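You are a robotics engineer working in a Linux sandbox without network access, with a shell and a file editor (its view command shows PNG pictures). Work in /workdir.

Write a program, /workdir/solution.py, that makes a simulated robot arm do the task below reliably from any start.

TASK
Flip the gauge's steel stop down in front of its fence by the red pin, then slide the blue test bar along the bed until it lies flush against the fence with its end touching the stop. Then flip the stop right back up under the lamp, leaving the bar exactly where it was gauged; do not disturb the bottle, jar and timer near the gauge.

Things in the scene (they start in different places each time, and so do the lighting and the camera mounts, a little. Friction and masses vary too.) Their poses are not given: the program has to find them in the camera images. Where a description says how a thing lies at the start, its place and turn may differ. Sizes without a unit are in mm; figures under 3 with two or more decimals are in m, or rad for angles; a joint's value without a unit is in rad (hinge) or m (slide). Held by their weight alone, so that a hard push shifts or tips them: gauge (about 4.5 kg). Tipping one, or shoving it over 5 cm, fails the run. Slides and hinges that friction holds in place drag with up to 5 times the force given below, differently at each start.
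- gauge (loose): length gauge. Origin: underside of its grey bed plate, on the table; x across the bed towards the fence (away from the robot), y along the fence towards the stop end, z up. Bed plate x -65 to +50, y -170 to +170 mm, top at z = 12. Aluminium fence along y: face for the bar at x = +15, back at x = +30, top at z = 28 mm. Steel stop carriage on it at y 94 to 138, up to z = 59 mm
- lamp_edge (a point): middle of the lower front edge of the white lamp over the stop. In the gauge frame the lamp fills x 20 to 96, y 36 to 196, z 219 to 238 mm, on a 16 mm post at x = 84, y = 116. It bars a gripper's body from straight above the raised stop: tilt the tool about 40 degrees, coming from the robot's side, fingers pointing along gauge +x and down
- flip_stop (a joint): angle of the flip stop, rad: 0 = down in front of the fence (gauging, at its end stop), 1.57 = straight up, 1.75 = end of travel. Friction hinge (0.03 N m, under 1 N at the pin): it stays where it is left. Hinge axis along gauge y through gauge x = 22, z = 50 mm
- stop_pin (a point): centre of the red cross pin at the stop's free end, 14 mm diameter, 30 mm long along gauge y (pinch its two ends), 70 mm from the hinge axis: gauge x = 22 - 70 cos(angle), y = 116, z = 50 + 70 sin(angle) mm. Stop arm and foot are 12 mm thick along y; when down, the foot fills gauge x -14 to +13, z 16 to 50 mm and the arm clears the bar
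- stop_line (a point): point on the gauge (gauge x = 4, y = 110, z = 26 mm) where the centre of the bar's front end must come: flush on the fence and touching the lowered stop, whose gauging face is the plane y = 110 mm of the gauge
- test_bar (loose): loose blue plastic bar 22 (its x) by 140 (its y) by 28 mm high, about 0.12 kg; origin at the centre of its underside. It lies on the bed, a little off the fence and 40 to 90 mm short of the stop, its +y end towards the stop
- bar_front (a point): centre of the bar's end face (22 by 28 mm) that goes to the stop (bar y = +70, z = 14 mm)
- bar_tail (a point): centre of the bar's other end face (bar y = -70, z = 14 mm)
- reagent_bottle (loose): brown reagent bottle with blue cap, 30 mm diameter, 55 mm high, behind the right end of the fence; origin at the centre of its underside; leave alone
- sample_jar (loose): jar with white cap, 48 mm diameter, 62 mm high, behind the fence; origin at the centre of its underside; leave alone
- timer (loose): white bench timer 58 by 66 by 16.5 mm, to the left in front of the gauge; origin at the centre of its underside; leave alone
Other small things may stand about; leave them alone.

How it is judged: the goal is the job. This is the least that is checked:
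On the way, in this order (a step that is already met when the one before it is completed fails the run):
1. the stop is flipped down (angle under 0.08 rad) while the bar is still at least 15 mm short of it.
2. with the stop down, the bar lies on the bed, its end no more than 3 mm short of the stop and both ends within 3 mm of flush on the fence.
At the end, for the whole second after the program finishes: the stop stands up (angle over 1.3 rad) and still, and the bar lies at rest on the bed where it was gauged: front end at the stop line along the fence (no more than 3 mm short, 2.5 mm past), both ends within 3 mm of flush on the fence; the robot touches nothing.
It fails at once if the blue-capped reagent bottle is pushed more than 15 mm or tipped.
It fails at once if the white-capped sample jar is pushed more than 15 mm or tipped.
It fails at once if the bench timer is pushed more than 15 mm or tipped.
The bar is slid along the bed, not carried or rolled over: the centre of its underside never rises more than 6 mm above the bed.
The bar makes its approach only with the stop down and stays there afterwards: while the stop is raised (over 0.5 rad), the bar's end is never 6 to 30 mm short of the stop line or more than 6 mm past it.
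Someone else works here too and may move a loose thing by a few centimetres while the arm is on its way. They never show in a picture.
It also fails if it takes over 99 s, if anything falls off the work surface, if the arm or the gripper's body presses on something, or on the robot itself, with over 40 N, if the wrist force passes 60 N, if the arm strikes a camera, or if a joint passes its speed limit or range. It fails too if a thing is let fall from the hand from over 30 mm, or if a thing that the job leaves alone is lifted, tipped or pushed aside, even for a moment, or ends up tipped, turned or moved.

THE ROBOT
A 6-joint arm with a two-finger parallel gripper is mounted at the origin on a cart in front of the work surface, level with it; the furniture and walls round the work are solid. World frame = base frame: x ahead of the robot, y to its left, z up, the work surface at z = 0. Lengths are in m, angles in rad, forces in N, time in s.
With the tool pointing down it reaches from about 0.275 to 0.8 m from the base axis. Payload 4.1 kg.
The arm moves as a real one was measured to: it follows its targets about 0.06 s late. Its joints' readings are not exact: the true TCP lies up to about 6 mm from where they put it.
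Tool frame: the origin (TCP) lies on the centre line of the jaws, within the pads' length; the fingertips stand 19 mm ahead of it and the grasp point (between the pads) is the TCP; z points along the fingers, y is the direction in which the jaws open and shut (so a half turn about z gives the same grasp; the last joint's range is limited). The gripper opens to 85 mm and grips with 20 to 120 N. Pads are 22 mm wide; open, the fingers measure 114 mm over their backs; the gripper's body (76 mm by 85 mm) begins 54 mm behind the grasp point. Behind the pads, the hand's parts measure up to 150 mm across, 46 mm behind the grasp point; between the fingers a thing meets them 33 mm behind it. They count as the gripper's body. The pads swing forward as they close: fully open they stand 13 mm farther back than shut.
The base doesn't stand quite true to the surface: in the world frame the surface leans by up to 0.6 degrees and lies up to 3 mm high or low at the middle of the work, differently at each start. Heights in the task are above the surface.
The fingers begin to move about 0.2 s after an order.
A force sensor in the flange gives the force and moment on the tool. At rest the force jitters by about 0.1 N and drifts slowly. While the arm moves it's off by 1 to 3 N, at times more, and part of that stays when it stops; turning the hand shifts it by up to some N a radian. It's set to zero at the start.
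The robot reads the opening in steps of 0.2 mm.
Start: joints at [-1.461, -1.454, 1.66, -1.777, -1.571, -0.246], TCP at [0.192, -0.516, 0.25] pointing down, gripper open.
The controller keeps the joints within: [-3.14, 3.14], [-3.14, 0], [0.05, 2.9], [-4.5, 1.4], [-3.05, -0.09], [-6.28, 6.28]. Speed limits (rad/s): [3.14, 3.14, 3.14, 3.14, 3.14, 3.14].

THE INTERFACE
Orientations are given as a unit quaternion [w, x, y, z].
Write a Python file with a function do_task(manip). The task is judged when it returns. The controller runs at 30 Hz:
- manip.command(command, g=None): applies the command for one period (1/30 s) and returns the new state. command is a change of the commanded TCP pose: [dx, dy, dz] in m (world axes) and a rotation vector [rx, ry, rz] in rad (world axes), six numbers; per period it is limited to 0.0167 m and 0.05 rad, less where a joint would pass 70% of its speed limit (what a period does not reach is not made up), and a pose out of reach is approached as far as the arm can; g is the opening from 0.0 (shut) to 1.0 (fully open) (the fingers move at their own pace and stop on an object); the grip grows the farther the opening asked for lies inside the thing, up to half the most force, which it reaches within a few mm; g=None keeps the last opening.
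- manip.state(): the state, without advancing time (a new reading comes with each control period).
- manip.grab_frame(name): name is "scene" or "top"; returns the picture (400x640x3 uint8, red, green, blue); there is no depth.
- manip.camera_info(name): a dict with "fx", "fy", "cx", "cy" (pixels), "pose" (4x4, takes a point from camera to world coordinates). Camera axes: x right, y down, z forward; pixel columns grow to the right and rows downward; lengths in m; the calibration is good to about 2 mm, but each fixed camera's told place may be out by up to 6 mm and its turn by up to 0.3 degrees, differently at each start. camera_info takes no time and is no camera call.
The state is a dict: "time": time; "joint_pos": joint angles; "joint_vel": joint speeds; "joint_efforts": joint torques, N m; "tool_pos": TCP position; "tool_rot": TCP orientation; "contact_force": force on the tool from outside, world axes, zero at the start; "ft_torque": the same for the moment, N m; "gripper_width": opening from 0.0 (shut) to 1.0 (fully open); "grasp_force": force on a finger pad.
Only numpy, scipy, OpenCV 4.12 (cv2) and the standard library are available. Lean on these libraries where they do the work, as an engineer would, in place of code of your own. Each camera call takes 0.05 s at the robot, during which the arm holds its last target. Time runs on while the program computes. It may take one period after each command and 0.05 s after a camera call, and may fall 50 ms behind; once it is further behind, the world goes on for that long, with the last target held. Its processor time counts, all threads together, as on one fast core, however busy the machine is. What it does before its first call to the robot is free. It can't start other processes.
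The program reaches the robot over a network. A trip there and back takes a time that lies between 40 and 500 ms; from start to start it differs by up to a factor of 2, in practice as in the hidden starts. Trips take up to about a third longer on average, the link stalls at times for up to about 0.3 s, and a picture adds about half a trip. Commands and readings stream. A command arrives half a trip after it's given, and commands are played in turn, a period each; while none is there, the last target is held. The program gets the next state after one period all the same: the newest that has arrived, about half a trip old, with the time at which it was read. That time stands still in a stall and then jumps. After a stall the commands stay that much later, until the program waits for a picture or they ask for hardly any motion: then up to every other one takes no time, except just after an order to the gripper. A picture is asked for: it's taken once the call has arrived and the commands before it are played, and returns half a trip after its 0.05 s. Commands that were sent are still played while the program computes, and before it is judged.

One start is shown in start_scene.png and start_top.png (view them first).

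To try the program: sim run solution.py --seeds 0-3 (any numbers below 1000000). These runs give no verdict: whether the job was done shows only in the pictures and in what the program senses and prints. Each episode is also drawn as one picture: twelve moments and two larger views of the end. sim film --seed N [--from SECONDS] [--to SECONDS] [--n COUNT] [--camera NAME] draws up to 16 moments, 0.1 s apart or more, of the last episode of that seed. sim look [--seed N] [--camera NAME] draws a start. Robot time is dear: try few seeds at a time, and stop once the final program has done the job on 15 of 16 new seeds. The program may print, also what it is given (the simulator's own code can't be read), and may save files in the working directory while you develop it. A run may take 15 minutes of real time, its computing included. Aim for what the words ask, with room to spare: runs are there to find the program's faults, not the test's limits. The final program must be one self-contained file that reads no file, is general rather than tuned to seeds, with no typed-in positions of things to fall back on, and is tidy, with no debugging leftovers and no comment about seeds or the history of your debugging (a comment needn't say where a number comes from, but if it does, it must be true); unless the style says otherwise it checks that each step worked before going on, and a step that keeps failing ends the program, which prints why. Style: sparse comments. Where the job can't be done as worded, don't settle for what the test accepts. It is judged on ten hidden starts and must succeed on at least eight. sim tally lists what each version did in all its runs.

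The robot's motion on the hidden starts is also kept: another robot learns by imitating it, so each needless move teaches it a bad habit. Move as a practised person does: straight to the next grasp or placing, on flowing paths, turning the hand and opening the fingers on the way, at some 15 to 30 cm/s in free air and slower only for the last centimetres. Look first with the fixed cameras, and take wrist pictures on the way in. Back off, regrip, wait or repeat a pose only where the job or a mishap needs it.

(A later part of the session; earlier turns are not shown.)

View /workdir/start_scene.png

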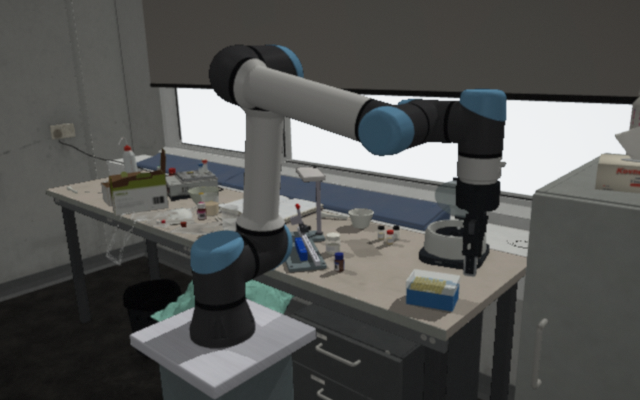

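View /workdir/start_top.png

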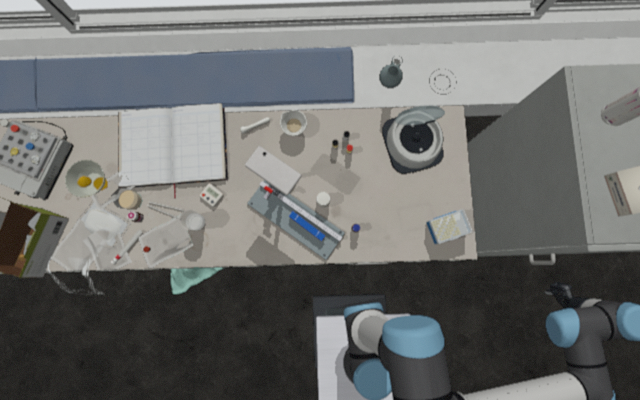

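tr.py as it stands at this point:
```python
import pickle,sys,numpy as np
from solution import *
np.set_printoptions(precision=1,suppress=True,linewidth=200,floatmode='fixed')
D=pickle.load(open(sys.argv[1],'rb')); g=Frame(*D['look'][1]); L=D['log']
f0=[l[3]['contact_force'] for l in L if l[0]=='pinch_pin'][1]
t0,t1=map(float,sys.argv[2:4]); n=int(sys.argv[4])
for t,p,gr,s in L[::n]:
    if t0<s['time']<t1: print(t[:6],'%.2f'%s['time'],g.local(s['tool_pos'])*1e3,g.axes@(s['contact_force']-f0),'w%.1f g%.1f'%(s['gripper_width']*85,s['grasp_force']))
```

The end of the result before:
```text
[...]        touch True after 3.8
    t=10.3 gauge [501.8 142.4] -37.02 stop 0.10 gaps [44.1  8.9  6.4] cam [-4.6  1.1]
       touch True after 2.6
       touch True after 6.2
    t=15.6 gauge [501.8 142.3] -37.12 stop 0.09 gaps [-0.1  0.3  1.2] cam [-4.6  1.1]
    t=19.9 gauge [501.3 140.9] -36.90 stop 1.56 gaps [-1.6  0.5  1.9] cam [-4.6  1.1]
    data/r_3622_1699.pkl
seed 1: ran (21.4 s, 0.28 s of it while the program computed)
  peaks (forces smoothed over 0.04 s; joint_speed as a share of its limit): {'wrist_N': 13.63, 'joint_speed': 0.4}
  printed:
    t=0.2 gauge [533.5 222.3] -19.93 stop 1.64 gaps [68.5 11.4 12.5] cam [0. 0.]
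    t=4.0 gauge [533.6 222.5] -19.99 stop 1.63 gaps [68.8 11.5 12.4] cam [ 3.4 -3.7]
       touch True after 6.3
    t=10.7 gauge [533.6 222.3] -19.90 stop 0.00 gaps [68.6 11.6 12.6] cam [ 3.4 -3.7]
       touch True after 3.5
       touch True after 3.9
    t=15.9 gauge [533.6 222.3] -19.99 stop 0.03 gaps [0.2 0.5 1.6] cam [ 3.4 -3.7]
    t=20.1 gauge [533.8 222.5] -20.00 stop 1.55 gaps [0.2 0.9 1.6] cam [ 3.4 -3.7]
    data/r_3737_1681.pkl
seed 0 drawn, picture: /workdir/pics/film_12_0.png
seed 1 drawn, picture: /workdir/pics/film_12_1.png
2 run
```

```bash
cd /workdir; python3 tr.py data/r_3622_1699.pkl 4.5 20 2; echo; python3 tr.py data/r_3737_1681.pkl 5 14.8 2
```

View /workdir/pics/film_12_0.png

```text
move 4.53 [  9.3 115.9 123.3] [ 0.4  0.7 -0.4] w52.1 g0.0
move 4.58 [ 11.2 115.9 121.2] [ 0.4  0.3 -0.6] w52.1 g0.0
pinch_ 4.66 [ 12.7 115.9 119.5] [ 0.4  0.0 -0.2] w52.1 g0.0
pinch_ 4.72 [ 12.9 115.9 119.2] [0.1 0.3 0.0] w52.1 g0.0
pinch_ 4.79 [ 12.9 116.0 119.3] [-0.1  0.0  0.1] w52.1 g0.0
pinch_ 4.86 [ 12.9 116.0 119.4] [-0.1  0.1 -0.0] w52.1 g0.0
pinch_ 4.92 [ 12.9 116.0 119.4] [ 0.0  0.1 -0.1] w50.6 g0.0
pinch_ 4.99 [ 12.9 116.0 119.4] [0.2 0.1 0.0] w41.4 g0.0
pinch_ 5.06 [ 12.8 116.2 119.5] [-0.8  8.5  0.9] w34.1 g4.0
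pinch_ 5.12 [ 12.7 116.6 119.7] [ 1.2 13.2 -0.5] w32.8 g6.7
pinch_ 5.19 [ 12.6 116.9 119.7] [ 0.2 11.9  0.7] w31.0 g5.9
pinch_ 5.26 [ 12.6 117.2 119.8] [-1.8 10.2  2.3] w29.5 g16.8
pinch_ 5.33 [ 12.6 117.4 119.8] [-2.1  6.1  2.5] w29.4 g20.7
swing_ 5.38 [ 12.7 117.5 119.8] [-2.4  3.2  3.8] w29.4 g20.8
swing_ 5.46 [ 12.8 117.7 119.9] [-2.7  0.2  4.6] w29.4 g20.9
swing_ 5.52 [ 12.8 117.7 119.9] [-1.2  0.2  4.2] w29.4 g20.8
swing_ 5.59 [ 11.9 117.7 119.8] [1.8 1.8 2.1] w29.4 g20.6
swing_ 5.66 [  9.3 117.6 119.3] [5.6 3.8 0.1] w29.4 g20.6
swing_ 5.72 [  4.5 117.6 118.1] [6.5 3.0 0.0] w29.4 g20.5
swing_ 5.79 [ -1.5 117.6 116.2] [ 6.0  2.0 -0.2] w29.4 g20.5
swing_ 5.86 [ -7.7 117.6 113.7] [ 5.6  1.7 -0.0] w29.4 g20.5
swing_ 5.92 [-13.5 117.6 110.5] [5.5 1.3 1.4] w29.4 g20.5
swing_ 5.99 [-19.1 117.6 106.9] [4.7 1.4 1.8] w29.4 g20.6
swing_ 6.06 [-24.2 117.6 102.7] [4.1 0.2 2.5] w29.4 g20.6
swing_ 6.12 [-28.9 117.7  98.1] [ 2.8 -0.8  3.5] w29.4 g20.8
swing_ 6.19 [-33.2 117.6  92.9] [ 2.7 -1.8  4.1] w29.4 g20.8
swing_ 6.26 [-37.0 117.7  87.6] [ 1.1 -2.3  4.7] w29.4 g21.0
swing_ 6.32 [-39.9 117.7  82.5] [ 0.2 -2.4  5.5] w29.4 g21.1
swing_ 6.38 [-42.7 117.7  76.4] [-0.2 -1.8  5.2] w29.4 g21.2
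swing_ 6.46 [-45.1 117.7  69.4] [-1.0 -1.3  4.6] w29.4 g21.3
swing_ 6.53 [-46.5 117.7  63.6] [-1.0 -1.1  4.4] w29.4 g21.4
swing_ 6.59 [-47.3 117.7  59.0] [-1.0  0.6  4.0] w29.4 g21.4
swing_ 6.65 [-47.7 117.7  56.1] [-0.7  1.3  4.1] w29.4 g21.4
swing_ 6.72 [-47.8 117.7  54.1] [-1.0  1.4  4.4] w29.4 g21.5
wait_f 6.79 [-47.9 117.7  53.3] [-1.3  1.1  4.2] w29.4 g21.5
touch 6.85 [-47.9 117.8  53.3] [-1.3  0.8  4.4] w29.4 g21.5
touch 6.92 [-47.9 117.8  53.3] [-1.9  0.3  4.6] w29.4 g21.5
touch 6.99 [-47.9 117.8  52.9] [-1.7  0.7  4.4] w29.4 g21.5
touch 7.06 [-47.9 117.8  52.8] [-2.0  0.5  4.4] w29.4 g21.5
touch 7.12 [-47.9 117.8  52.6] [-2.1  0.1  4.5] w29.4 g21.5
touch 7.19 [-47.9 117.8  52.3] [-2.2  0.6  4.7] w29.4 g21.5
touch 7.24 [-47.9 117.8  52.2] [-2.1  0.7  4.4] w29.4 g21.5
touch 7.32 [-47.9 117.8  52.0] [-2.2  0.4  4.5] w29.4 g21.5
touch 7.39 [-47.9 117.8  51.8] [-2.2  0.4  4.6] w29.4 g21.5
touch 7.46 [-48.0 117.8  51.6] [-2.4  0.4  4.5] w29.4 g21.6
touch 7.53 [-47.9 117.8  51.4] [-2.2  0.6  4.4] w29.4 g21.6
touch 7.58 [-47.9 117.8  51.2] [-2.1  0.7  4.5] w29.4 g21.6
touch 7.66 [-47.9 117.8  50.9] [-2.3  0.8  4.4] w29.4 g21.6
touch 7.72 [-47.9 117.8  50.8] [-2.4  0.6  4.4] w29.4 g21.6
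touch 7.78 [-48.0 117.8  50.6] [-2.3  1.0  4.1] w29.4 g21.6
touch 7.85 [-48.0 117.8  50.3] [-2.2  0.8  4.4] w29.4 g21.6
touch 7.92 [-47.9 117.8  50.1] [-2.3  1.0  4.6] w29.4 g21.6
touch 7.99 [-47.9 117.8  49.9] [-2.3  0.5  4.4] w29.4 g21.6
touch 8.05 [-48.0 117.8  49.7] [-2.3  1.1  4.3] w29.4 g21.6
touch 8.12 [-48.0 117.8  49.5] [-2.3  0.8  4.5] w29.4 g21.6
touch 8.18 [-48.0 117.8  49.3] [-2.1  0.9  4.5] w29.4 g21.6
touch 8.26 [-48.0 117.8  49.1] [-2.3  0.7  4.9] w29.4 g21.6
touch 8.32 [-47.9 117.8  48.9] [-3.1 -0.1  6.4] w29.4 g21.8
touch 8.38 [-47.9 117.8  48.8] [-4.5 -0.6  7.9] w29.4 g21.9
touch 8.46 [-47.9 117.9  48.7] [-5.4 -1.4  9.5] w29.4 g22.1
wait_f 8.52 [-47.9 117.9  48.7] [-5.9 -2.0 10.2] w29.4 g22.2
wait_f 8.58 [-48.0 117.7  49.1] [0.1 1.5 1.1] w29.4 g21.2
wait_f 8.66 [-48.0 117.8  49.3] [-0.2  1.8  1.1] w29.4 g21.3
wait_f 8.72 [-47.9 117.7  49.3] [-0.5  1.9  1.9] w29.4 g21.3
wait_f 8.78 [-48.0 117.6  49.2] [0.4 0.4 0.1] w34.1 g0.0
move 8.86 [-48.0 117.6  49.0] [0.3 0.2 0.0] w45.1 g0.0
move 8.92 [-48.0 117.6  49.0] [0.2 0.2 0.2] w51.6 g0.0
move 8.99 [-48.6 117.4  49.6] [ 0.8 -0.0 -0.0] w51.9 g0.0
move 9.05 [-50.8 117.2  52.3] [ 0.7 -0.6 -1.6] w52.1 g0.0
move 9.12 [-56.1 116.4  59.5] [ 0.3 -0.1 -1.1] w56.6 g0.0
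move 9.19 [-63.3 112.1  72.9] [ 0.3  1.4 -0.2] w67.3 g0.0
move 9.25 [-66.6 103.2  83.4] [-1.1  1.8  2.1] w73.7 g0.0
move 9.32 [-66.6  86.4  91.1] [-0.4  1.1  1.3] w74.0 g0.0
move 9.39 [-64.5  70.0  93.7] [-1.4 -0.7  1.8] w74.0 g0.0
move 9.45 [-62.1  55.4  94.2] [-0.5  0.4  1.9] w74.0 g0.0
move 9.52 [-59.2  39.0  93.6] [-1.5 -0.1  0.7] w74.0 g0.0
move 9.58 [-57.3  29.4  92.9] [-0.7  0.2  1.2] w74.0 g0.0
move 9.66 [-55.3  18.5  91.6] [-0.2  1.1  1.8] w74.0 g0.0
move 9.72 [-52.4   2.5  89.0] [-1.3 -0.2  0.5] w74.0 g0.0
move 9.79 [-49.4 -13.3  85.7] [-1.7 -0.4  1.6] w74.0 g0.0
move 9.85 [-47.0 -25.6  82.4] [-1.0 -1.0  2.1] w74.0 g0.0
move 9.92 [-45.0 -36.9  78.2] [-1.3 -0.9  1.0] w74.0 g0.0
move 9.99 [-43.6 -44.8  73.7] [-2.0 -1.2  0.9] w74.0 g0.0
wait_f 10.06 [-43.1 -47.6  70.5] [-1.3  0.0  1.3] w74.0 g0.0
wait_f 10.12 [-43.0 -48.1  68.9] [-1.4  0.3  1.2] w74.0 g0.0
move 10.37 [-43.1 -47.9  68.7] [-1.4 -0.2  1.9] w74.0 g0.0
move 10.43 [-43.1 -47.9  68.7] [-1.3 -0.1  1.8] w74.0 g0.0
move 10.50 [-42.7 -47.9  68.3] [-2.1 -0.1  2.4] w74.0 g0.0
move 10.57 [-41.1 -47.9  66.5] [-2.2 -0.7  2.4] w74.0 g0.0
move 10.63 [-37.8 -47.9  62.7] [-0.9 -0.9  2.6] w74.0 g0.0
move 10.70 [-34.0 -47.9  56.7] [-0.5 -0.3  3.6] w74.0 g0.0
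move 10.77 [-30.9 -48.0  49.7] [-0.2 -1.5  1.7] w74.0 g0.0
move 10.82 [-29.6 -48.1  45.1] [-1.2 -1.6  2.5] w74.0 g0.0
move 10.90 [-28.5 -48.2  37.8] [-0.7 -0.4  2.0] w74.0 g0.0
move 10.97 [-28.2 -48.2  33.9] [-1.4 -0.3  2.1] w74.0 g0.0
move 11.03 [-28.2 -48.2  31.7] [-1.4 -0.9  2.5] w74.0 g0.0
move 11.10 [-28.2 -48.2  30.8] [-1.6 -1.1  2.4] w74.0 g0.0
move 11.16 [-28.2 -48.2  30.7] [-2.2 -1.0  2.6] w74.0 g0.0
move 11.23 [-28.1 -47.9  30.7] [-2.4 -1.0  2.5] w74.0 g0.0
move 11.30 [-27.2 -46.5  30.7] [-2.4 -1.8  2.8] w74.0 g0.0
move 11.37 [-25.4 -43.5  30.7] [-2.2 -1.8  2.6] w74.0 g0.0
move 11.43 [-23.4 -39.4  30.7] [-1.3 -1.7  1.4] w74.0 g0.0
move 11.50 [-21.1 -33.2  30.7] [-2.1 -1.1  1.3] w74.0 g0.1
move 11.57 [-19.7 -27.4  30.7] [-2.2 -1.2  2.6] w74.0 g0.2
move 11.63 [-18.6 -21.4  30.7] [-1.7 -1.7  3.9] w74.0 g0.2
move 11.70 [-17.9 -15.6  30.7] [-1.7 -1.5  3.1] w74.0 g0.2
move 11.77 [-17.5 -10.1  30.7] [-1.7 -1.4  2.9] w74.0 g0.2
move 11.83 [-17.3  -5.6  30.7] [-1.8 -1.2  2.6] w74.0 g0.2
move 11.90 [-17.2  -2.4  30.8] [-1.2 -0.6  2.7] w74.0 g0.1
move 11.97 [-17.2  -0.6  30.7] [-1.7 -0.6  2.6] w74.0 g0.2
touch 12.03 [-17.2   0.1  30.7] [-1.6 -1.3  2.6] w74.0 g0.2
touch 12.09 [-17.2   0.3  30.7] [-1.5 -0.9  2.8] w74.0 g0.2
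touch 12.17 [-16.9   0.2  30.7] [-2.0 -1.0  2.3] w74.0 g0.1
touch 12.23 [-16.6   0.3  30.7] [-2.2 -0.6  2.5] w74.0 g0.2
touch 12.29 [-16.2   0.3  30.7] [-2.4 -0.7  2.4] w74.0 g0.2
touch 12.37 [-15.8   0.2  30.7] [-2.4 -0.5  2.6] w74.0 g0.2
touch 12.43 [-15.4   0.2  30.7] [-2.6 -0.4  2.3] w74.0 g0.2
touch 12.50 [-15.0   0.3  30.7] [-2.4 -0.3  2.7] w74.0 g0.2
touch 12.56 [-14.7   0.3  30.7] [-2.8 -0.3  2.6] w74.0 g0.3
touch 12.62 [-14.4   0.3  30.7] [-4.7 -0.2  3.3] w74.0 g1.4
seat_b 12.70 [-14.2   0.3  30.6] [-7.6 -0.7  4.9] w74.0 g2.9
seat_b 12.76 [-14.3   0.3  30.6] [-6.0 -0.9  4.9] w74.0 g2.6
seat_b 12.83 [-14.7   0.4  30.7] [-2.5 -0.8  2.5] w74.0 g0.9
touch 12.90 [-14.7   0.7  30.7] [-2.5 -0.7  2.5] w74.0 g0.9
touch 12.97 [-14.7   1.0  30.7] [-2.2 -1.1  2.8] w74.0 g0.9
touch 13.03 [-14.7   1.4  30.7] [-2.3 -1.0  2.7] w74.0 g1.0
touch 13.10 [-14.7   1.8  30.7] [-2.4 -0.8  2.4] w74.0 g1.0
touch 13.17 [-14.7   2.2  30.7] [-2.6 -1.0  2.9] w74.0 g1.0
touch 13.23 [-14.7   2.5  30.7] [-2.4 -1.0  2.6] w74.0 g1.0
touch 13.29 [-14.7   2.9  30.7] [-2.5 -1.3  2.6] w74.0 g1.0
touch 13.36 [-14.7   3.3  30.7] [-2.6 -1.3  2.7] w74.0 g1.0
touch 13.43 [-14.7   3.7  30.7] [-3.1 -1.4  2.9] w74.0 g1.0
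touch 13.50 [-14.7   4.1  30.7] [-2.9 -1.3  2.7] w74.0 g1.0
touch 13.57 [-14.7   4.5  30.7] [-3.1 -1.4  2.7] w74.0 g1.1
touch 13.63 [-14.7   4.9  30.7] [-2.7 -1.4  2.7] w74.0 g1.1
touch 13.69 [-14.7   5.2  30.7] [-2.6 -1.1  3.0] w74.0 g1.1
touch 13.76 [-14.7   5.6  30.7] [-2.5 -1.3  2.7] w74.0 g1.1
touch 13.82 [-14.7   6.0  30.7] [-2.6 -1.3  2.8] w74.0 g1.1
touch 13.90 [-14.7   6.4  30.7] [-2.8 -1.4  3.1] w74.0 g1.1
touch 13.96 [-14.7   6.7  30.7] [-3.2 -1.7  3.4] w74.0 g1.1
touch 14.03 [-14.7   7.2  30.7] [-3.1 -1.2  3.1] w74.0 g1.1
touch 14.09 [-14.7   7.5  30.7] [-3.0 -3.1  3.3] w74.0 g1.8
touch 14.17 [-14.6   7.7  30.6] [-3.7 -6.6  5.6] w74.0 g3.4
move 14.23 [-14.6   7.8  30.6] [-4.2 -9.5  7.2] w74.0 g5.1
move 14.30 [-14.6   7.3  30.7] [-2.6 -1.1  2.9] w74.0 g1.3
move 14.36 [-15.2   6.9  30.9] [-1.2 -0.5  1.9] w74.0 g0.1
move 14.43 [-18.3   4.8  33.4] [-0.4 -0.4  0.3] w74.0 g0.0
move 14.49 [-23.6   3.3  39.2] [-0.8 -0.9  1.1] w74.0 g0.0
move 14.57 [-32.9   5.5  51.5] [-0.6 -2.2  2.2] w74.0 g0.0
move 14.62 [-40.6  11.2  62.1] [-1.4 -1.9  2.0] w74.0 g0.0
move 14.70 [-50.1  22.2  73.8] [-1.3 -1.0  1.3] w74.0 g0.0
move 14.77 [-57.8  34.1  82.0] [-1.5 -0.3  3.1] w74.0 g0.0
move 14.83 [-64.9  47.6  88.3] [-1.9 -1.1  0.7] w74.0 g0.0
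move 14.89 [-70.6  60.2  92.2] [-0.8 -1.5  0.7] w74.0 g0.0
move 14.97 [-76.8  77.2  94.9] [-1.3 -0.5  1.8] w74.0 g0.0
move 15.03 [-80.8  91.8  95.0] [-0.8 -0.2  0.9] w74.0 g0.0
move 15.10 [-82.9 104.1  92.9] [-1.8  1.7  1.3] w74.0 g0.0
move 15.17 [-82.4 112.1  89.1] [-1.6  1.7  0.3] w74.0 g0.0
move 15.23 [-80.3 115.2  85.3] [ 0.4  1.2 -0.8] w74.0 g0.0
wait_f 15.30 [-78.8 115.6  83.4] [ 0.4  0.2 -0.5] w74.0 g0.0
move 15.59 [-78.2 115.6  83.4] [ 0.0 -0.1  0.1] w74.0 g0.0
move 15.68 [-78.2 115.6  83.5] [0.3 0.1 0.1] w74.0 g0.0
move 15.73 [-78.1 115.6  83.4] [0.1 0.2 0.2] w74.0 g0.0
move 15.81 [-76.9 115.7  82.2] [-0.5 -0.0  0.8] w74.0 g0.0
move 15.88 [-73.9 115.8  78.9] [ 0.7  0.5 -0.3] w71.5 g0.0
move 15.94 [-69.2 115.8  73.9] [-0.4  0.7  0.6] w62.5 g0.0
move 16.01 [-63.1 115.7  67.0] [-0.2  0.2  0.8] w53.1 g0.0
move 16.07 [-57.3 115.6  60.5] [0.9 0.4 0.1] w52.1 g0.0
move 16.13 [-53.3 115.5  56.0] [ 0.6  0.3 -0.7] w52.1 g0.0
move 16.21 [-49.9 115.4  52.1] [ 0.8 -0.1 -0.5] w52.1 g0.0
pinch_ 16.27 [-48.4 115.4  50.6] [ 0.6 -0.0  0.0] w52.1 g0.0
pinch_ 16.34 [-47.8 115.5  49.9] [0.2 0.0 0.1] w52.1 g0.0
pinch_ 16.40 [-47.8 115.5  49.9] [-0.2 -0.2  0.3] w52.1 g0.0
pinch_ 16.40 [-47.8 115.5  49.9] [-0.2 -0.2  0.3] w52.1 g0.0
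pinch_ 16.54 [-47.9 115.6  50.0] [0.0 0.1 0.2] w50.6 g0.0
pinch_ 16.61 [-47.9 115.6  50.0] [ 0.1  0.3 -0.0] w41.4 g0.0
pinch_ 16.68 [-47.9 115.6  50.0] [-0.0  0.2  0.3] w35.4 g0.0
pinch_ 16.74 [-47.9 115.6  50.0] [0.1 0.1 0.3] w34.7 g0.0
pinch_ 16.79 [-47.9 115.7  50.0] [-0.4  2.9 -0.1] w33.7 g1.4
pinch_ 16.88 [-48.1 116.2  50.2] [ 0.0 12.1 -0.9] w31.6 g5.7
pinch_ 16.93 [-48.2 116.3  50.2] [-2.0 11.2  0.3] w30.3 g5.6
pinch_ 17.00 [-48.2 116.4  50.3] [-2.5  8.9  1.1] w29.4 g20.4
swing_ 17.07 [-48.2 116.6  50.3] [-4.0  6.5  1.7] w29.4 g20.6
swing_ 17.14 [-48.2 116.7  50.2] [-5.0  3.3  1.9] w29.4 g20.6
swing_ 17.21 [-48.3 116.8  50.1] [-5.4  1.2  1.7] w29.4 g20.7
swing_ 17.27 [-48.3 116.8  50.2] [-2.3  2.5 -2.0] w29.4 g20.4
swing_ 17.34 [-48.3 116.7  51.8] [-0.9  3.1 -4.1] w29.4 g20.4
swing_ 17.41 [-48.0 116.7  55.5] [ 0.7  3.9 -5.9] w29.4 g20.4
swing_ 17.47 [-47.5 116.7  60.4] [-0.1  3.1 -5.6] w29.4 g20.4
swing_ 17.53 [-46.2 116.7  66.9] [-1.7  2.6 -6.0] w29.4 g20.4
swing_ 17.61 [-44.0 116.7  74.1] [-3.6  1.6 -4.4] w29.4 g20.5
swing_ 17.68 [-41.4 116.8  80.2] [-5.6  0.1 -3.3] w29.4 g20.6
swing_ 17.73 [-38.6 116.8  85.3] [-6.3 -0.9 -2.6] w29.4 g20.7
swing_ 17.81 [-34.4 116.8  91.6] [-6.5 -1.8 -1.3] w29.4 g20.9
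swing_ 17.88 [-30.2 116.8  96.7] [-7.0 -1.6 -0.9] w29.4 g21.0
swing_ 17.94 [-25.4 116.8 101.6] [-7.5 -1.9  1.0] w29.4 g21.2
swing_ 18.01 [-20.3 116.8 105.9] [-7.5 -2.2  0.9] w29.4 g21.3
swing_ 18.07 [-15.4 116.8 109.3] [-7.7 -1.6  2.0] w29.4 g21.4
swing_ 18.14 [ -8.8 116.8 113.1] [-7.4 -2.5  2.7] w29.4 g21.6
swing_ 18.21 [ -2.7 116.9 115.8] [-7.0 -2.1  2.8] w29.4 g21.7
swing_ 18.27 [  3.7 116.9 117.9] [-5.9 -0.8  3.8] w29.4 g21.8
swing_ 18.34 [  9.9 116.9 119.4] [-5.5 -0.4  4.6] w29.4 g21.9
swing_ 18.40 [ 14.8 116.9 120.2] [-5.1  0.8  4.7] w29.4 g22.0
swing_ 18.48 [ 19.5 116.9 120.6] [-4.6  1.7  4.7] w29.4 g22.1
wait_f 18.54 [ 22.1 116.9 120.7] [-4.7  1.7  5.3] w29.4 g22.1
wait_f 18.60 [ 23.3 116.9 120.8] [-4.9  1.8  4.9] w29.4 g22.1
releas 18.68 [ 23.7 116.9 120.7] [-4.8  1.7  4.4] w29.4 g22.1
wait_f 18.74 [ 23.8 116.9 120.8] [-4.2  1.3  4.2] w29.4 g22.1
wait_f 18.81 [ 23.8 116.9 120.8] [-3.9  1.5  4.2] w29.4 g22.1
wait_f 18.87 [ 23.7 116.9 120.7] [-3.9  1.5  4.1] w29.4 g22.1
wait_f 18.94 [ 23.8 116.9 120.7] [0.3 0.1 0.2] w30.8 g0.0
move 19.00 [ 23.9 116.6 120.5] [-0.0 -0.2 -0.2] w38.9 g0.0
move 19.07 [ 23.9 116.6 120.4] [ 0.2  0.1 -0.1] w50.0 g0.0
move 19.14 [ 23.7 116.6 120.5] [ 0.2  0.0 -0.5] w51.9 g0.0
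move 19.21 [ 22.5 116.4 121.7] [ 0.6  0.3 -0.6] w52.1 g0.0
move 19.27 [ 18.7 116.4 125.8] [ 0.6 -0.1 -1.2] w52.1 g0.0
move 19.34 [ 12.2 116.4 133.1] [ 1.0 -0.2 -2.2] w52.1 g0.0
move 19.40 [  5.0 116.5 141.2] [ 0.6 -0.2 -1.2] w52.1 g0.0
move 19.48 [ -3.7 116.7 151.1] [-0.4 -0.2 -0.0] w52.1 g0.0
move 19.53 [ -9.0 116.8 157.2] [-0.2  0.1  0.6] w52.1 g0.0
move 19.60 [-13.2 116.8 161.9] [-0.1  0.8  0.1] w52.1 g0.0
wait_f 19.68 [-15.6 116.8 164.5] [-0.3  0.2  0.1] w52.1 g0.0

pinch_ 5.02 [ 26.2 116.0 119.8] [-0.2 -0.3  0.2] w52.1 g0.0
pinch_ 5.09 [ 26.2 116.0 119.9] [-0.2 -0.3  0.3] w52.1 g0.0
pinch_ 5.16 [ 26.1 116.0 119.9] [ 0.0 -0.2  0.0] w44.9 g0.0
pinch_ 5.22 [ 26.1 116.0 119.9] [-0.1 -0.2  0.2] w35.5 g0.0
pinch_ 5.29 [ 26.1 116.0 119.8] [-0.4 -0.2  0.2] w33.1 g0.0
pinch_ 5.36 [ 26.2 115.9 119.9] [-0.2 -0.0  0.2] w31.5 g0.0
pinch_ 5.42 [ 26.1 116.2 120.0] [ 0.5  4.9 -0.1] w30.0 g2.5
pinch_ 5.49 [ 26.1 116.3 120.0] [-0.0  3.5  0.4] w29.4 g19.5
pinch_ 5.56 [ 26.0 116.3 120.1] [-0.6  2.8  1.0] w29.4 g19.5
swing_ 5.62 [ 26.0 116.4 120.0] [-2.2  1.8  1.5] w29.4 g19.6
swing_ 5.69 [ 26.0 116.5 120.1] [-1.7  1.3  1.4] w29.4 g19.6
swing_ 5.76 [ 25.6 116.4 120.1] [ 2.2  3.0 -0.3] w29.4 g19.4
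swing_ 5.83 [ 23.6 116.4 120.1] [ 4.6  3.6 -1.6] w29.4 g19.4
swing_ 5.89 [ 19.6 116.3 120.1] [ 4.6  3.5 -2.0] w29.4 g19.4
swing_ 5.96 [ 13.7 116.3 119.6] [ 4.1  2.1 -1.4] w29.4 g19.4
swing_ 6.03 [  7.2 116.4 118.6] [ 4.7  1.2 -0.2] w29.4 g19.4
swing_ 6.09 [  0.8 116.3 116.9] [4.1 0.8 0.9] w29.4 g19.4
swing_ 6.17 [ -6.1 116.3 114.4] [ 3.7 -0.9  2.5] w29.4 g19.6
swing_ 6.22 [-10.6 116.3 112.3] [ 2.6 -0.8  4.3] w29.4 g19.7
swing_ 6.29 [-16.9 116.3 108.5] [ 1.8 -2.3  5.2] w29.4 g19.9
swing_ 6.36 [-22.2 116.3 104.7] [-0.1 -3.2  6.6] w29.4 g20.1
swing_ 6.42 [-27.2 116.3 100.2] [-1.2 -3.5  8.4] w29.4 g20.4
swing_ 6.49 [-31.7 116.3  95.4] [-2.9 -5.5  8.4] w29.4 g20.7
swing_ 6.56 [-35.8 116.3  90.0] [-5.0 -5.1  9.2] w29.4 g20.9
swing_ 6.62 [-39.4 116.2  84.2] [-5.2 -5.5  8.4] w29.4 g21.1
swing_ 6.69 [-42.4 116.2  78.1] [-6.7 -6.5  8.7] w29.4 g21.2
swing_ 6.76 [-44.9 116.1  71.8] [-6.6 -5.5  7.5] w29.4 g21.4
swing_ 6.83 [-46.7 116.1  65.7] [-7.0 -4.4  5.5] w29.4 g21.4
swing_ 6.89 [-47.7 116.1  60.5] [-5.8 -4.0  5.0] w29.4 g21.5
swing_ 6.96 [-48.3 116.0  56.7] [-6.0 -2.2  5.0] w29.4 g21.5
swing_ 7.03 [-48.6 116.0  54.4] [-4.9 -2.1  4.7] w29.4 g21.5
wait_f 7.09 [-48.6 115.9  53.4] [-4.2 -2.1  4.4] w29.4 g21.4
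touch 7.16 [-48.6 116.0  53.2] [-4.0 -2.0  4.1] w29.4 g21.4
touch 7.22 [-48.6 116.0  53.2] [-4.7 -2.4  4.9] w29.4 g21.5
touch 7.29 [-48.6 116.0  52.8] [-4.9 -2.6  4.7] w29.4 g21.5
touch 7.36 [-48.7 116.0  52.6] [-5.3 -2.8  5.2] w29.4 g21.5
touch 7.42 [-48.7 116.0  52.3] [-5.8 -2.7  5.0] w29.4 g21.5
touch 7.49 [-48.7 116.0  52.0] [-5.6 -2.4  4.8] w29.4 g21.5
touch 7.56 [-48.7 116.0  51.8] [-6.2 -2.7  5.1] w29.4 g21.6
touch 7.62 [-48.7 116.0  51.4] [-6.2 -2.3  4.8] w29.4 g21.6
touch 7.69 [-48.7 115.9  51.2] [-6.0 -2.6  4.7] w29.4 g21.6
touch 7.76 [-48.7 116.0  50.9] [-5.6 -2.7  4.9] w29.4 g21.6
touch 7.83 [-48.7 116.0  50.6] [-6.4 -2.2  5.4] w29.4 g21.6
touch 7.89 [-48.7 115.9  50.3] [-6.2 -2.6  4.9] w29.4 g21.6
touch 7.96 [-48.8 116.0  50.0] [-5.9 -2.5  4.7] w29.4 g21.6
touch 8.03 [-48.8 116.0  49.7] [-6.3 -2.3  4.9] w29.4 g21.6
touch 8.09 [-48.8 116.0  49.4] [-6.5 -2.6  5.3] w29.4 g21.6
touch 8.16 [-48.8 115.9  49.1] [-6.1 -2.2  4.8] w29.4 g21.6
touch 8.22 [-48.8 116.0  48.8] [-6.3 -2.5  4.8] w29.4 g21.6
touch 8.29 [-48.8 116.0  48.5] [-6.6 -2.4  5.1] w29.4 g21.6
touch 8.36 [-48.8 116.0  48.2] [-6.4 -2.7  4.9] w29.4 g21.7
touch 8.43 [-48.8 116.0  47.9] [-6.4 -2.7  4.7] w29.4 g21.6
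touch 8.49 [-48.8 116.0  47.6] [-6.1 -2.3  4.5] w29.4 g21.6
touch 8.56 [-48.8 116.0  47.2] [-6.2 -2.5  4.5] w29.4 g21.6
touch 8.62 [-48.8 116.0  46.9] [-6.2 -2.4  4.8] w29.4 g21.7
touch 8.69 [-48.8 115.9  46.6] [-6.5 -2.6  5.1] w29.4 g21.7
touch 8.76 [-48.7 116.0  46.5] [-9.2 -3.8  8.6] w29.4 g22.1
releas 8.82 [-48.7 116.0  46.4] [-8.2 -3.9  9.4] w29.4 g22.1
wait_f 8.89 [-48.7 116.0  46.6] [-4.2 -2.5  3.0] w29.4 g21.4
wait_f 8.96 [-48.7 115.9  46.8] [-2.5 -0.6  0.4] w29.4 g21.1
wait_f 9.03 [-48.7 115.9  46.8] [-2.7 -0.7  1.5] w29.4 g21.2
wait_f 9.08 [-48.7 115.9  46.8] [-0.1 -0.3 -0.1] w30.8 g0.0
move 9.17 [-48.6 115.9  46.7] [-0.4 -0.5  0.0] w42.7 g0.0
move 9.22 [-48.6 115.9  46.7] [-0.2 -0.1  0.1] w50.9 g0.0
move 9.29 [-48.9 115.8  46.9] [-0.1  0.4 -0.5] w51.9 g0.0
move 9.36 [-50.7 115.6  48.8] [ 0.6 -0.5 -1.6] w52.1 g0.0
move 9.43 [-55.2 115.0  54.8] [ 0.2  0.8 -2.1] w54.3 g0.0
move 9.49 [-61.7 112.4  65.6] [-1.0  2.5 -2.1] w63.8 g0.0
move 9.56 [-66.8 104.2  78.0] [-0.9  2.7  1.5] w72.8 g0.0
move 9.62 [-68.3  90.2  86.5] [-0.4 -0.2  1.7] w74.0 g0.0
move 9.69 [-67.4  73.9  90.6] [1.0 0.8 0.8] w74.0 g0.0
move 9.76 [-65.6  57.3  92.2] [0.7 0.1 0.6] w74.0 g0.0
move 9.82 [-63.8  42.7  92.6] [1.8 0.4 0.8] w74.0 g0.0
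move 9.89 [-61.2  24.1  92.1] [ 1.0 -0.1 -0.1] w74.0 g0.0
move 9.96 [-59.0   7.6  90.9] [ 0.3  0.1 -0.8] w74.0 g0.0
move 10.02 [-56.9  -6.7  89.3] [ 0.8  0.9 -0.8] w74.0 g0.0
move 10.09 [-54.4 -25.1  86.5] [ 1.9  0.5 -0.6] w74.0 g0.0
move 10.17 [-52.0 -42.5  83.0] [1.0 0.1 0.7] w74.0 g0.0
move 10.22 [-50.4 -54.0  79.9] [ 1.9 -0.9  0.1] w74.0 g0.0
move 10.29 [-49.1 -64.0  76.1] [ 3.2 -1.2 -0.4] w74.0 g0.0
move 10.35 [-48.4 -69.3  73.0] [ 2.1 -1.2 -0.5] w74.0 g0.0
wait_f 10.43 [-48.1 -71.9  69.9] [ 1.7 -0.2 -0.8] w74.0 g0.0
move 10.71 [-48.2 -72.0  68.7] [ 1.7  0.6 -0.6] w74.0 g0.0
move 10.78 [-48.2 -72.0  68.7] [ 1.6  0.5 -0.7] w74.0 g0.0
move 10.84 [-48.1 -72.0  68.5] [ 1.0  0.5 -0.4] w74.0 g0.0
move 10.91 [-47.2 -71.9  67.6] [ 0.6  0.6 -0.1] w74.0 g0.0
move 10.97 [-44.6 -71.9  64.9] [1.0 0.2 0.7] w74.0 g0.0
move 11.04 [-40.9 -71.8  60.0] [ 0.8 -0.7  0.4] w74.0 g0.0
move 11.11 [-37.2 -71.9  53.3] [ 1.9 -0.0 -0.3] w74.0 g0.0
move 11.18 [-34.8 -71.9  46.2] [ 2.1  0.0 -0.7] w74.0 g0.0
move 11.24 [-33.6 -72.0  39.9] [ 2.2  1.0 -1.3] w74.0 g0.0
move 11.32 [-33.1 -72.0  34.7] [ 2.1  1.6 -1.3] w74.0 g0.0
move 11.38 [-33.1 -72.0  32.3] [ 2.9  0.8 -1.3] w74.0 g0.0
move 11.44 [-33.1 -72.0  31.0] [ 2.5 -0.1 -1.6] w74.0 g0.0
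move 11.51 [-33.1 -72.0  30.7] [ 2.6  0.2 -1.3] w74.0 g0.0
move 11.57 [-33.1 -71.8  30.7] [ 2.3 -0.0 -1.2] w74.0 g0.0
move 11.64 [-32.5 -71.0  30.7] [ 2.1 -0.5 -1.2] w74.0 g0.0
move 11.71 [-31.0 -68.7  30.7] [ 2.0 -0.9 -1.7] w74.0 g0.0
move 11.78 [-28.6 -64.6  30.7] [ 2.0 -0.2 -1.6] w74.0 g0.0
move 11.84 [-26.1 -59.4  30.8] [ 2.2 -0.7 -0.7] w74.0 g0.0
move 11.92 [-23.7 -53.1  30.7] [ 2.1  0.2 -1.3] w74.0 g0.1
move 11.97 [-22.2 -48.1  30.7] [ 2.6 -1.0 -1.2] w74.0 g0.1
move 12.04 [-20.8 -42.2  30.7] [ 2.8  0.1 -1.5] w74.0 g0.1
move 12.11 [-19.6 -36.3  30.7] [ 2.3  0.1 -2.5] w74.0 g0.1
move 12.18 [-18.7 -30.4  30.7] [ 1.8  0.1 -1.6] w74.0 g0.1
move 12.24 [-18.1 -24.4  30.7] [ 2.0  0.1 -1.1] w74.0 g0.1
move 12.30 [-17.6 -19.2  30.7] [ 2.6  0.2 -1.1] w74.0 g0.1
move 12.38 [-17.2 -12.7  30.7] [ 2.2 -0.2 -1.9] w74.0 g0.1
move 12.44 [-17.0  -7.6  30.7] [ 2.5  0.0 -1.1] w74.0 g0.1
move 12.51 [-17.0  -3.7  30.8] [ 1.8  0.5 -0.5] w74.0 g0.1
move 12.57 [-17.0  -1.2  30.7] [ 2.2  0.6 -0.9] w74.0 g0.1
wait_f 12.63 [-17.0   0.0  30.7] [ 2.0  0.4 -0.8] w74.0 g0.1
touch 12.72 [-16.9   0.5  30.7] [ 1.9  0.1 -1.0] w74.0 g0.1
touch 12.78 [-16.8   0.5  30.7] [ 1.7  0.2 -1.1] w74.0 g0.1
touch 12.84 [-16.4   0.5  30.7] [ 2.1  0.4 -1.3] w74.0 g0.1
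touch 12.91 [-16.0   0.5  30.7] [ 1.9  0.4 -1.5] w74.0 g0.2
touch 12.97 [-15.6   0.5  30.7] [ 2.0  0.4 -1.3] w74.0 g0.2
touch 13.04 [-15.2   0.5  30.7] [ 1.6  0.3 -1.1] w74.0 g0.2
touch 13.11 [-14.8   0.5  30.7] [ 1.5  0.6 -1.2] w74.0 g0.2
touch 13.18 [-14.4   0.5  30.7] [ 1.4  0.4 -1.3] w74.0 g0.3
touch 13.24 [-14.0   0.5  30.7] [ 1.6  0.4 -1.2] w74.0 g0.3
touch 13.31 [-13.6   0.5  30.7] [ 1.6  0.7 -1.2] w74.0 g0.3
touch 13.38 [-13.3   0.6  30.6] [-0.7  0.8 -0.4] w74.0 g1.4
touch 13.44 [-13.1   0.6  30.6] [-3.7 -0.2  1.1] w74.0 g2.9
seat_b 13.52 [-13.0   0.7  30.5] [-4.4 -0.2  2.4] w74.0 g3.7
seat_b 13.57 [-13.5   0.7  30.6] [ 1.1 -0.0 -1.3] w74.0 g1.2
seat_b 13.64 [-13.5   0.9  30.6] [ 1.4 -0.0 -1.7] w74.0 g1.1
touch 13.71 [-13.5   1.2  30.6] [ 1.3 -0.1 -1.6] w74.0 g1.2
touch 13.78 [-13.5   1.5  30.7] [ 1.4  0.1 -1.7] w74.0 g1.3
touch 13.84 [-13.5   1.9  30.6] [ 1.4 -0.0 -2.0] w74.0 g1.3
touch 13.91 [-13.5   2.3  30.7] [ 1.4 -0.1 -1.7] w74.0 g1.3
touch 13.97 [-13.5   2.7  30.6] [ 1.5 -0.1 -1.5] w74.0 g1.3
touch 14.04 [-13.5   3.2  30.6] [ 1.4 -0.1 -1.4] w74.0 g1.3
touch 14.11 [-13.5   3.6  30.6] [ 1.3 -0.2 -1.4] w74.0 g1.3
touch 14.17 [-13.5   3.9  30.6] [ 1.5 -0.1 -1.1] w74.0 g1.3
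touch 14.24 [-13.5   4.4  30.6] [ 1.2  0.1 -1.3] w74.0 g1.3
touch 14.31 [-13.5   4.8  30.7] [ 1.3 -0.1 -1.4] w74.0 g1.3
touch 14.38 [-13.5   5.2  30.7] [ 0.9 -0.2 -1.3] w74.0 g1.3
touch 14.44 [-13.5   5.5  30.6] [ 0.6 -3.4 -1.2] w74.0 g2.6
move 14.51 [-13.5   5.7  30.6] [ 0.0 -6.3  0.4] w74.0 g4.0
move 14.57 [-13.4   5.4  30.6] [ 0.5 -2.3 -0.6] w74.0 g2.4
move 14.64 [-13.7   5.0  30.7] [ 2.3  1.2 -1.9] w74.0 g0.3
move 14.71 [-15.6   3.6  32.1] [ 4.0  1.1 -2.3] w74.0 g0.0
move 14.78 [-20.8   1.5  37.2] [ 4.5 -0.1 -3.4] w74.0 g0.0
```

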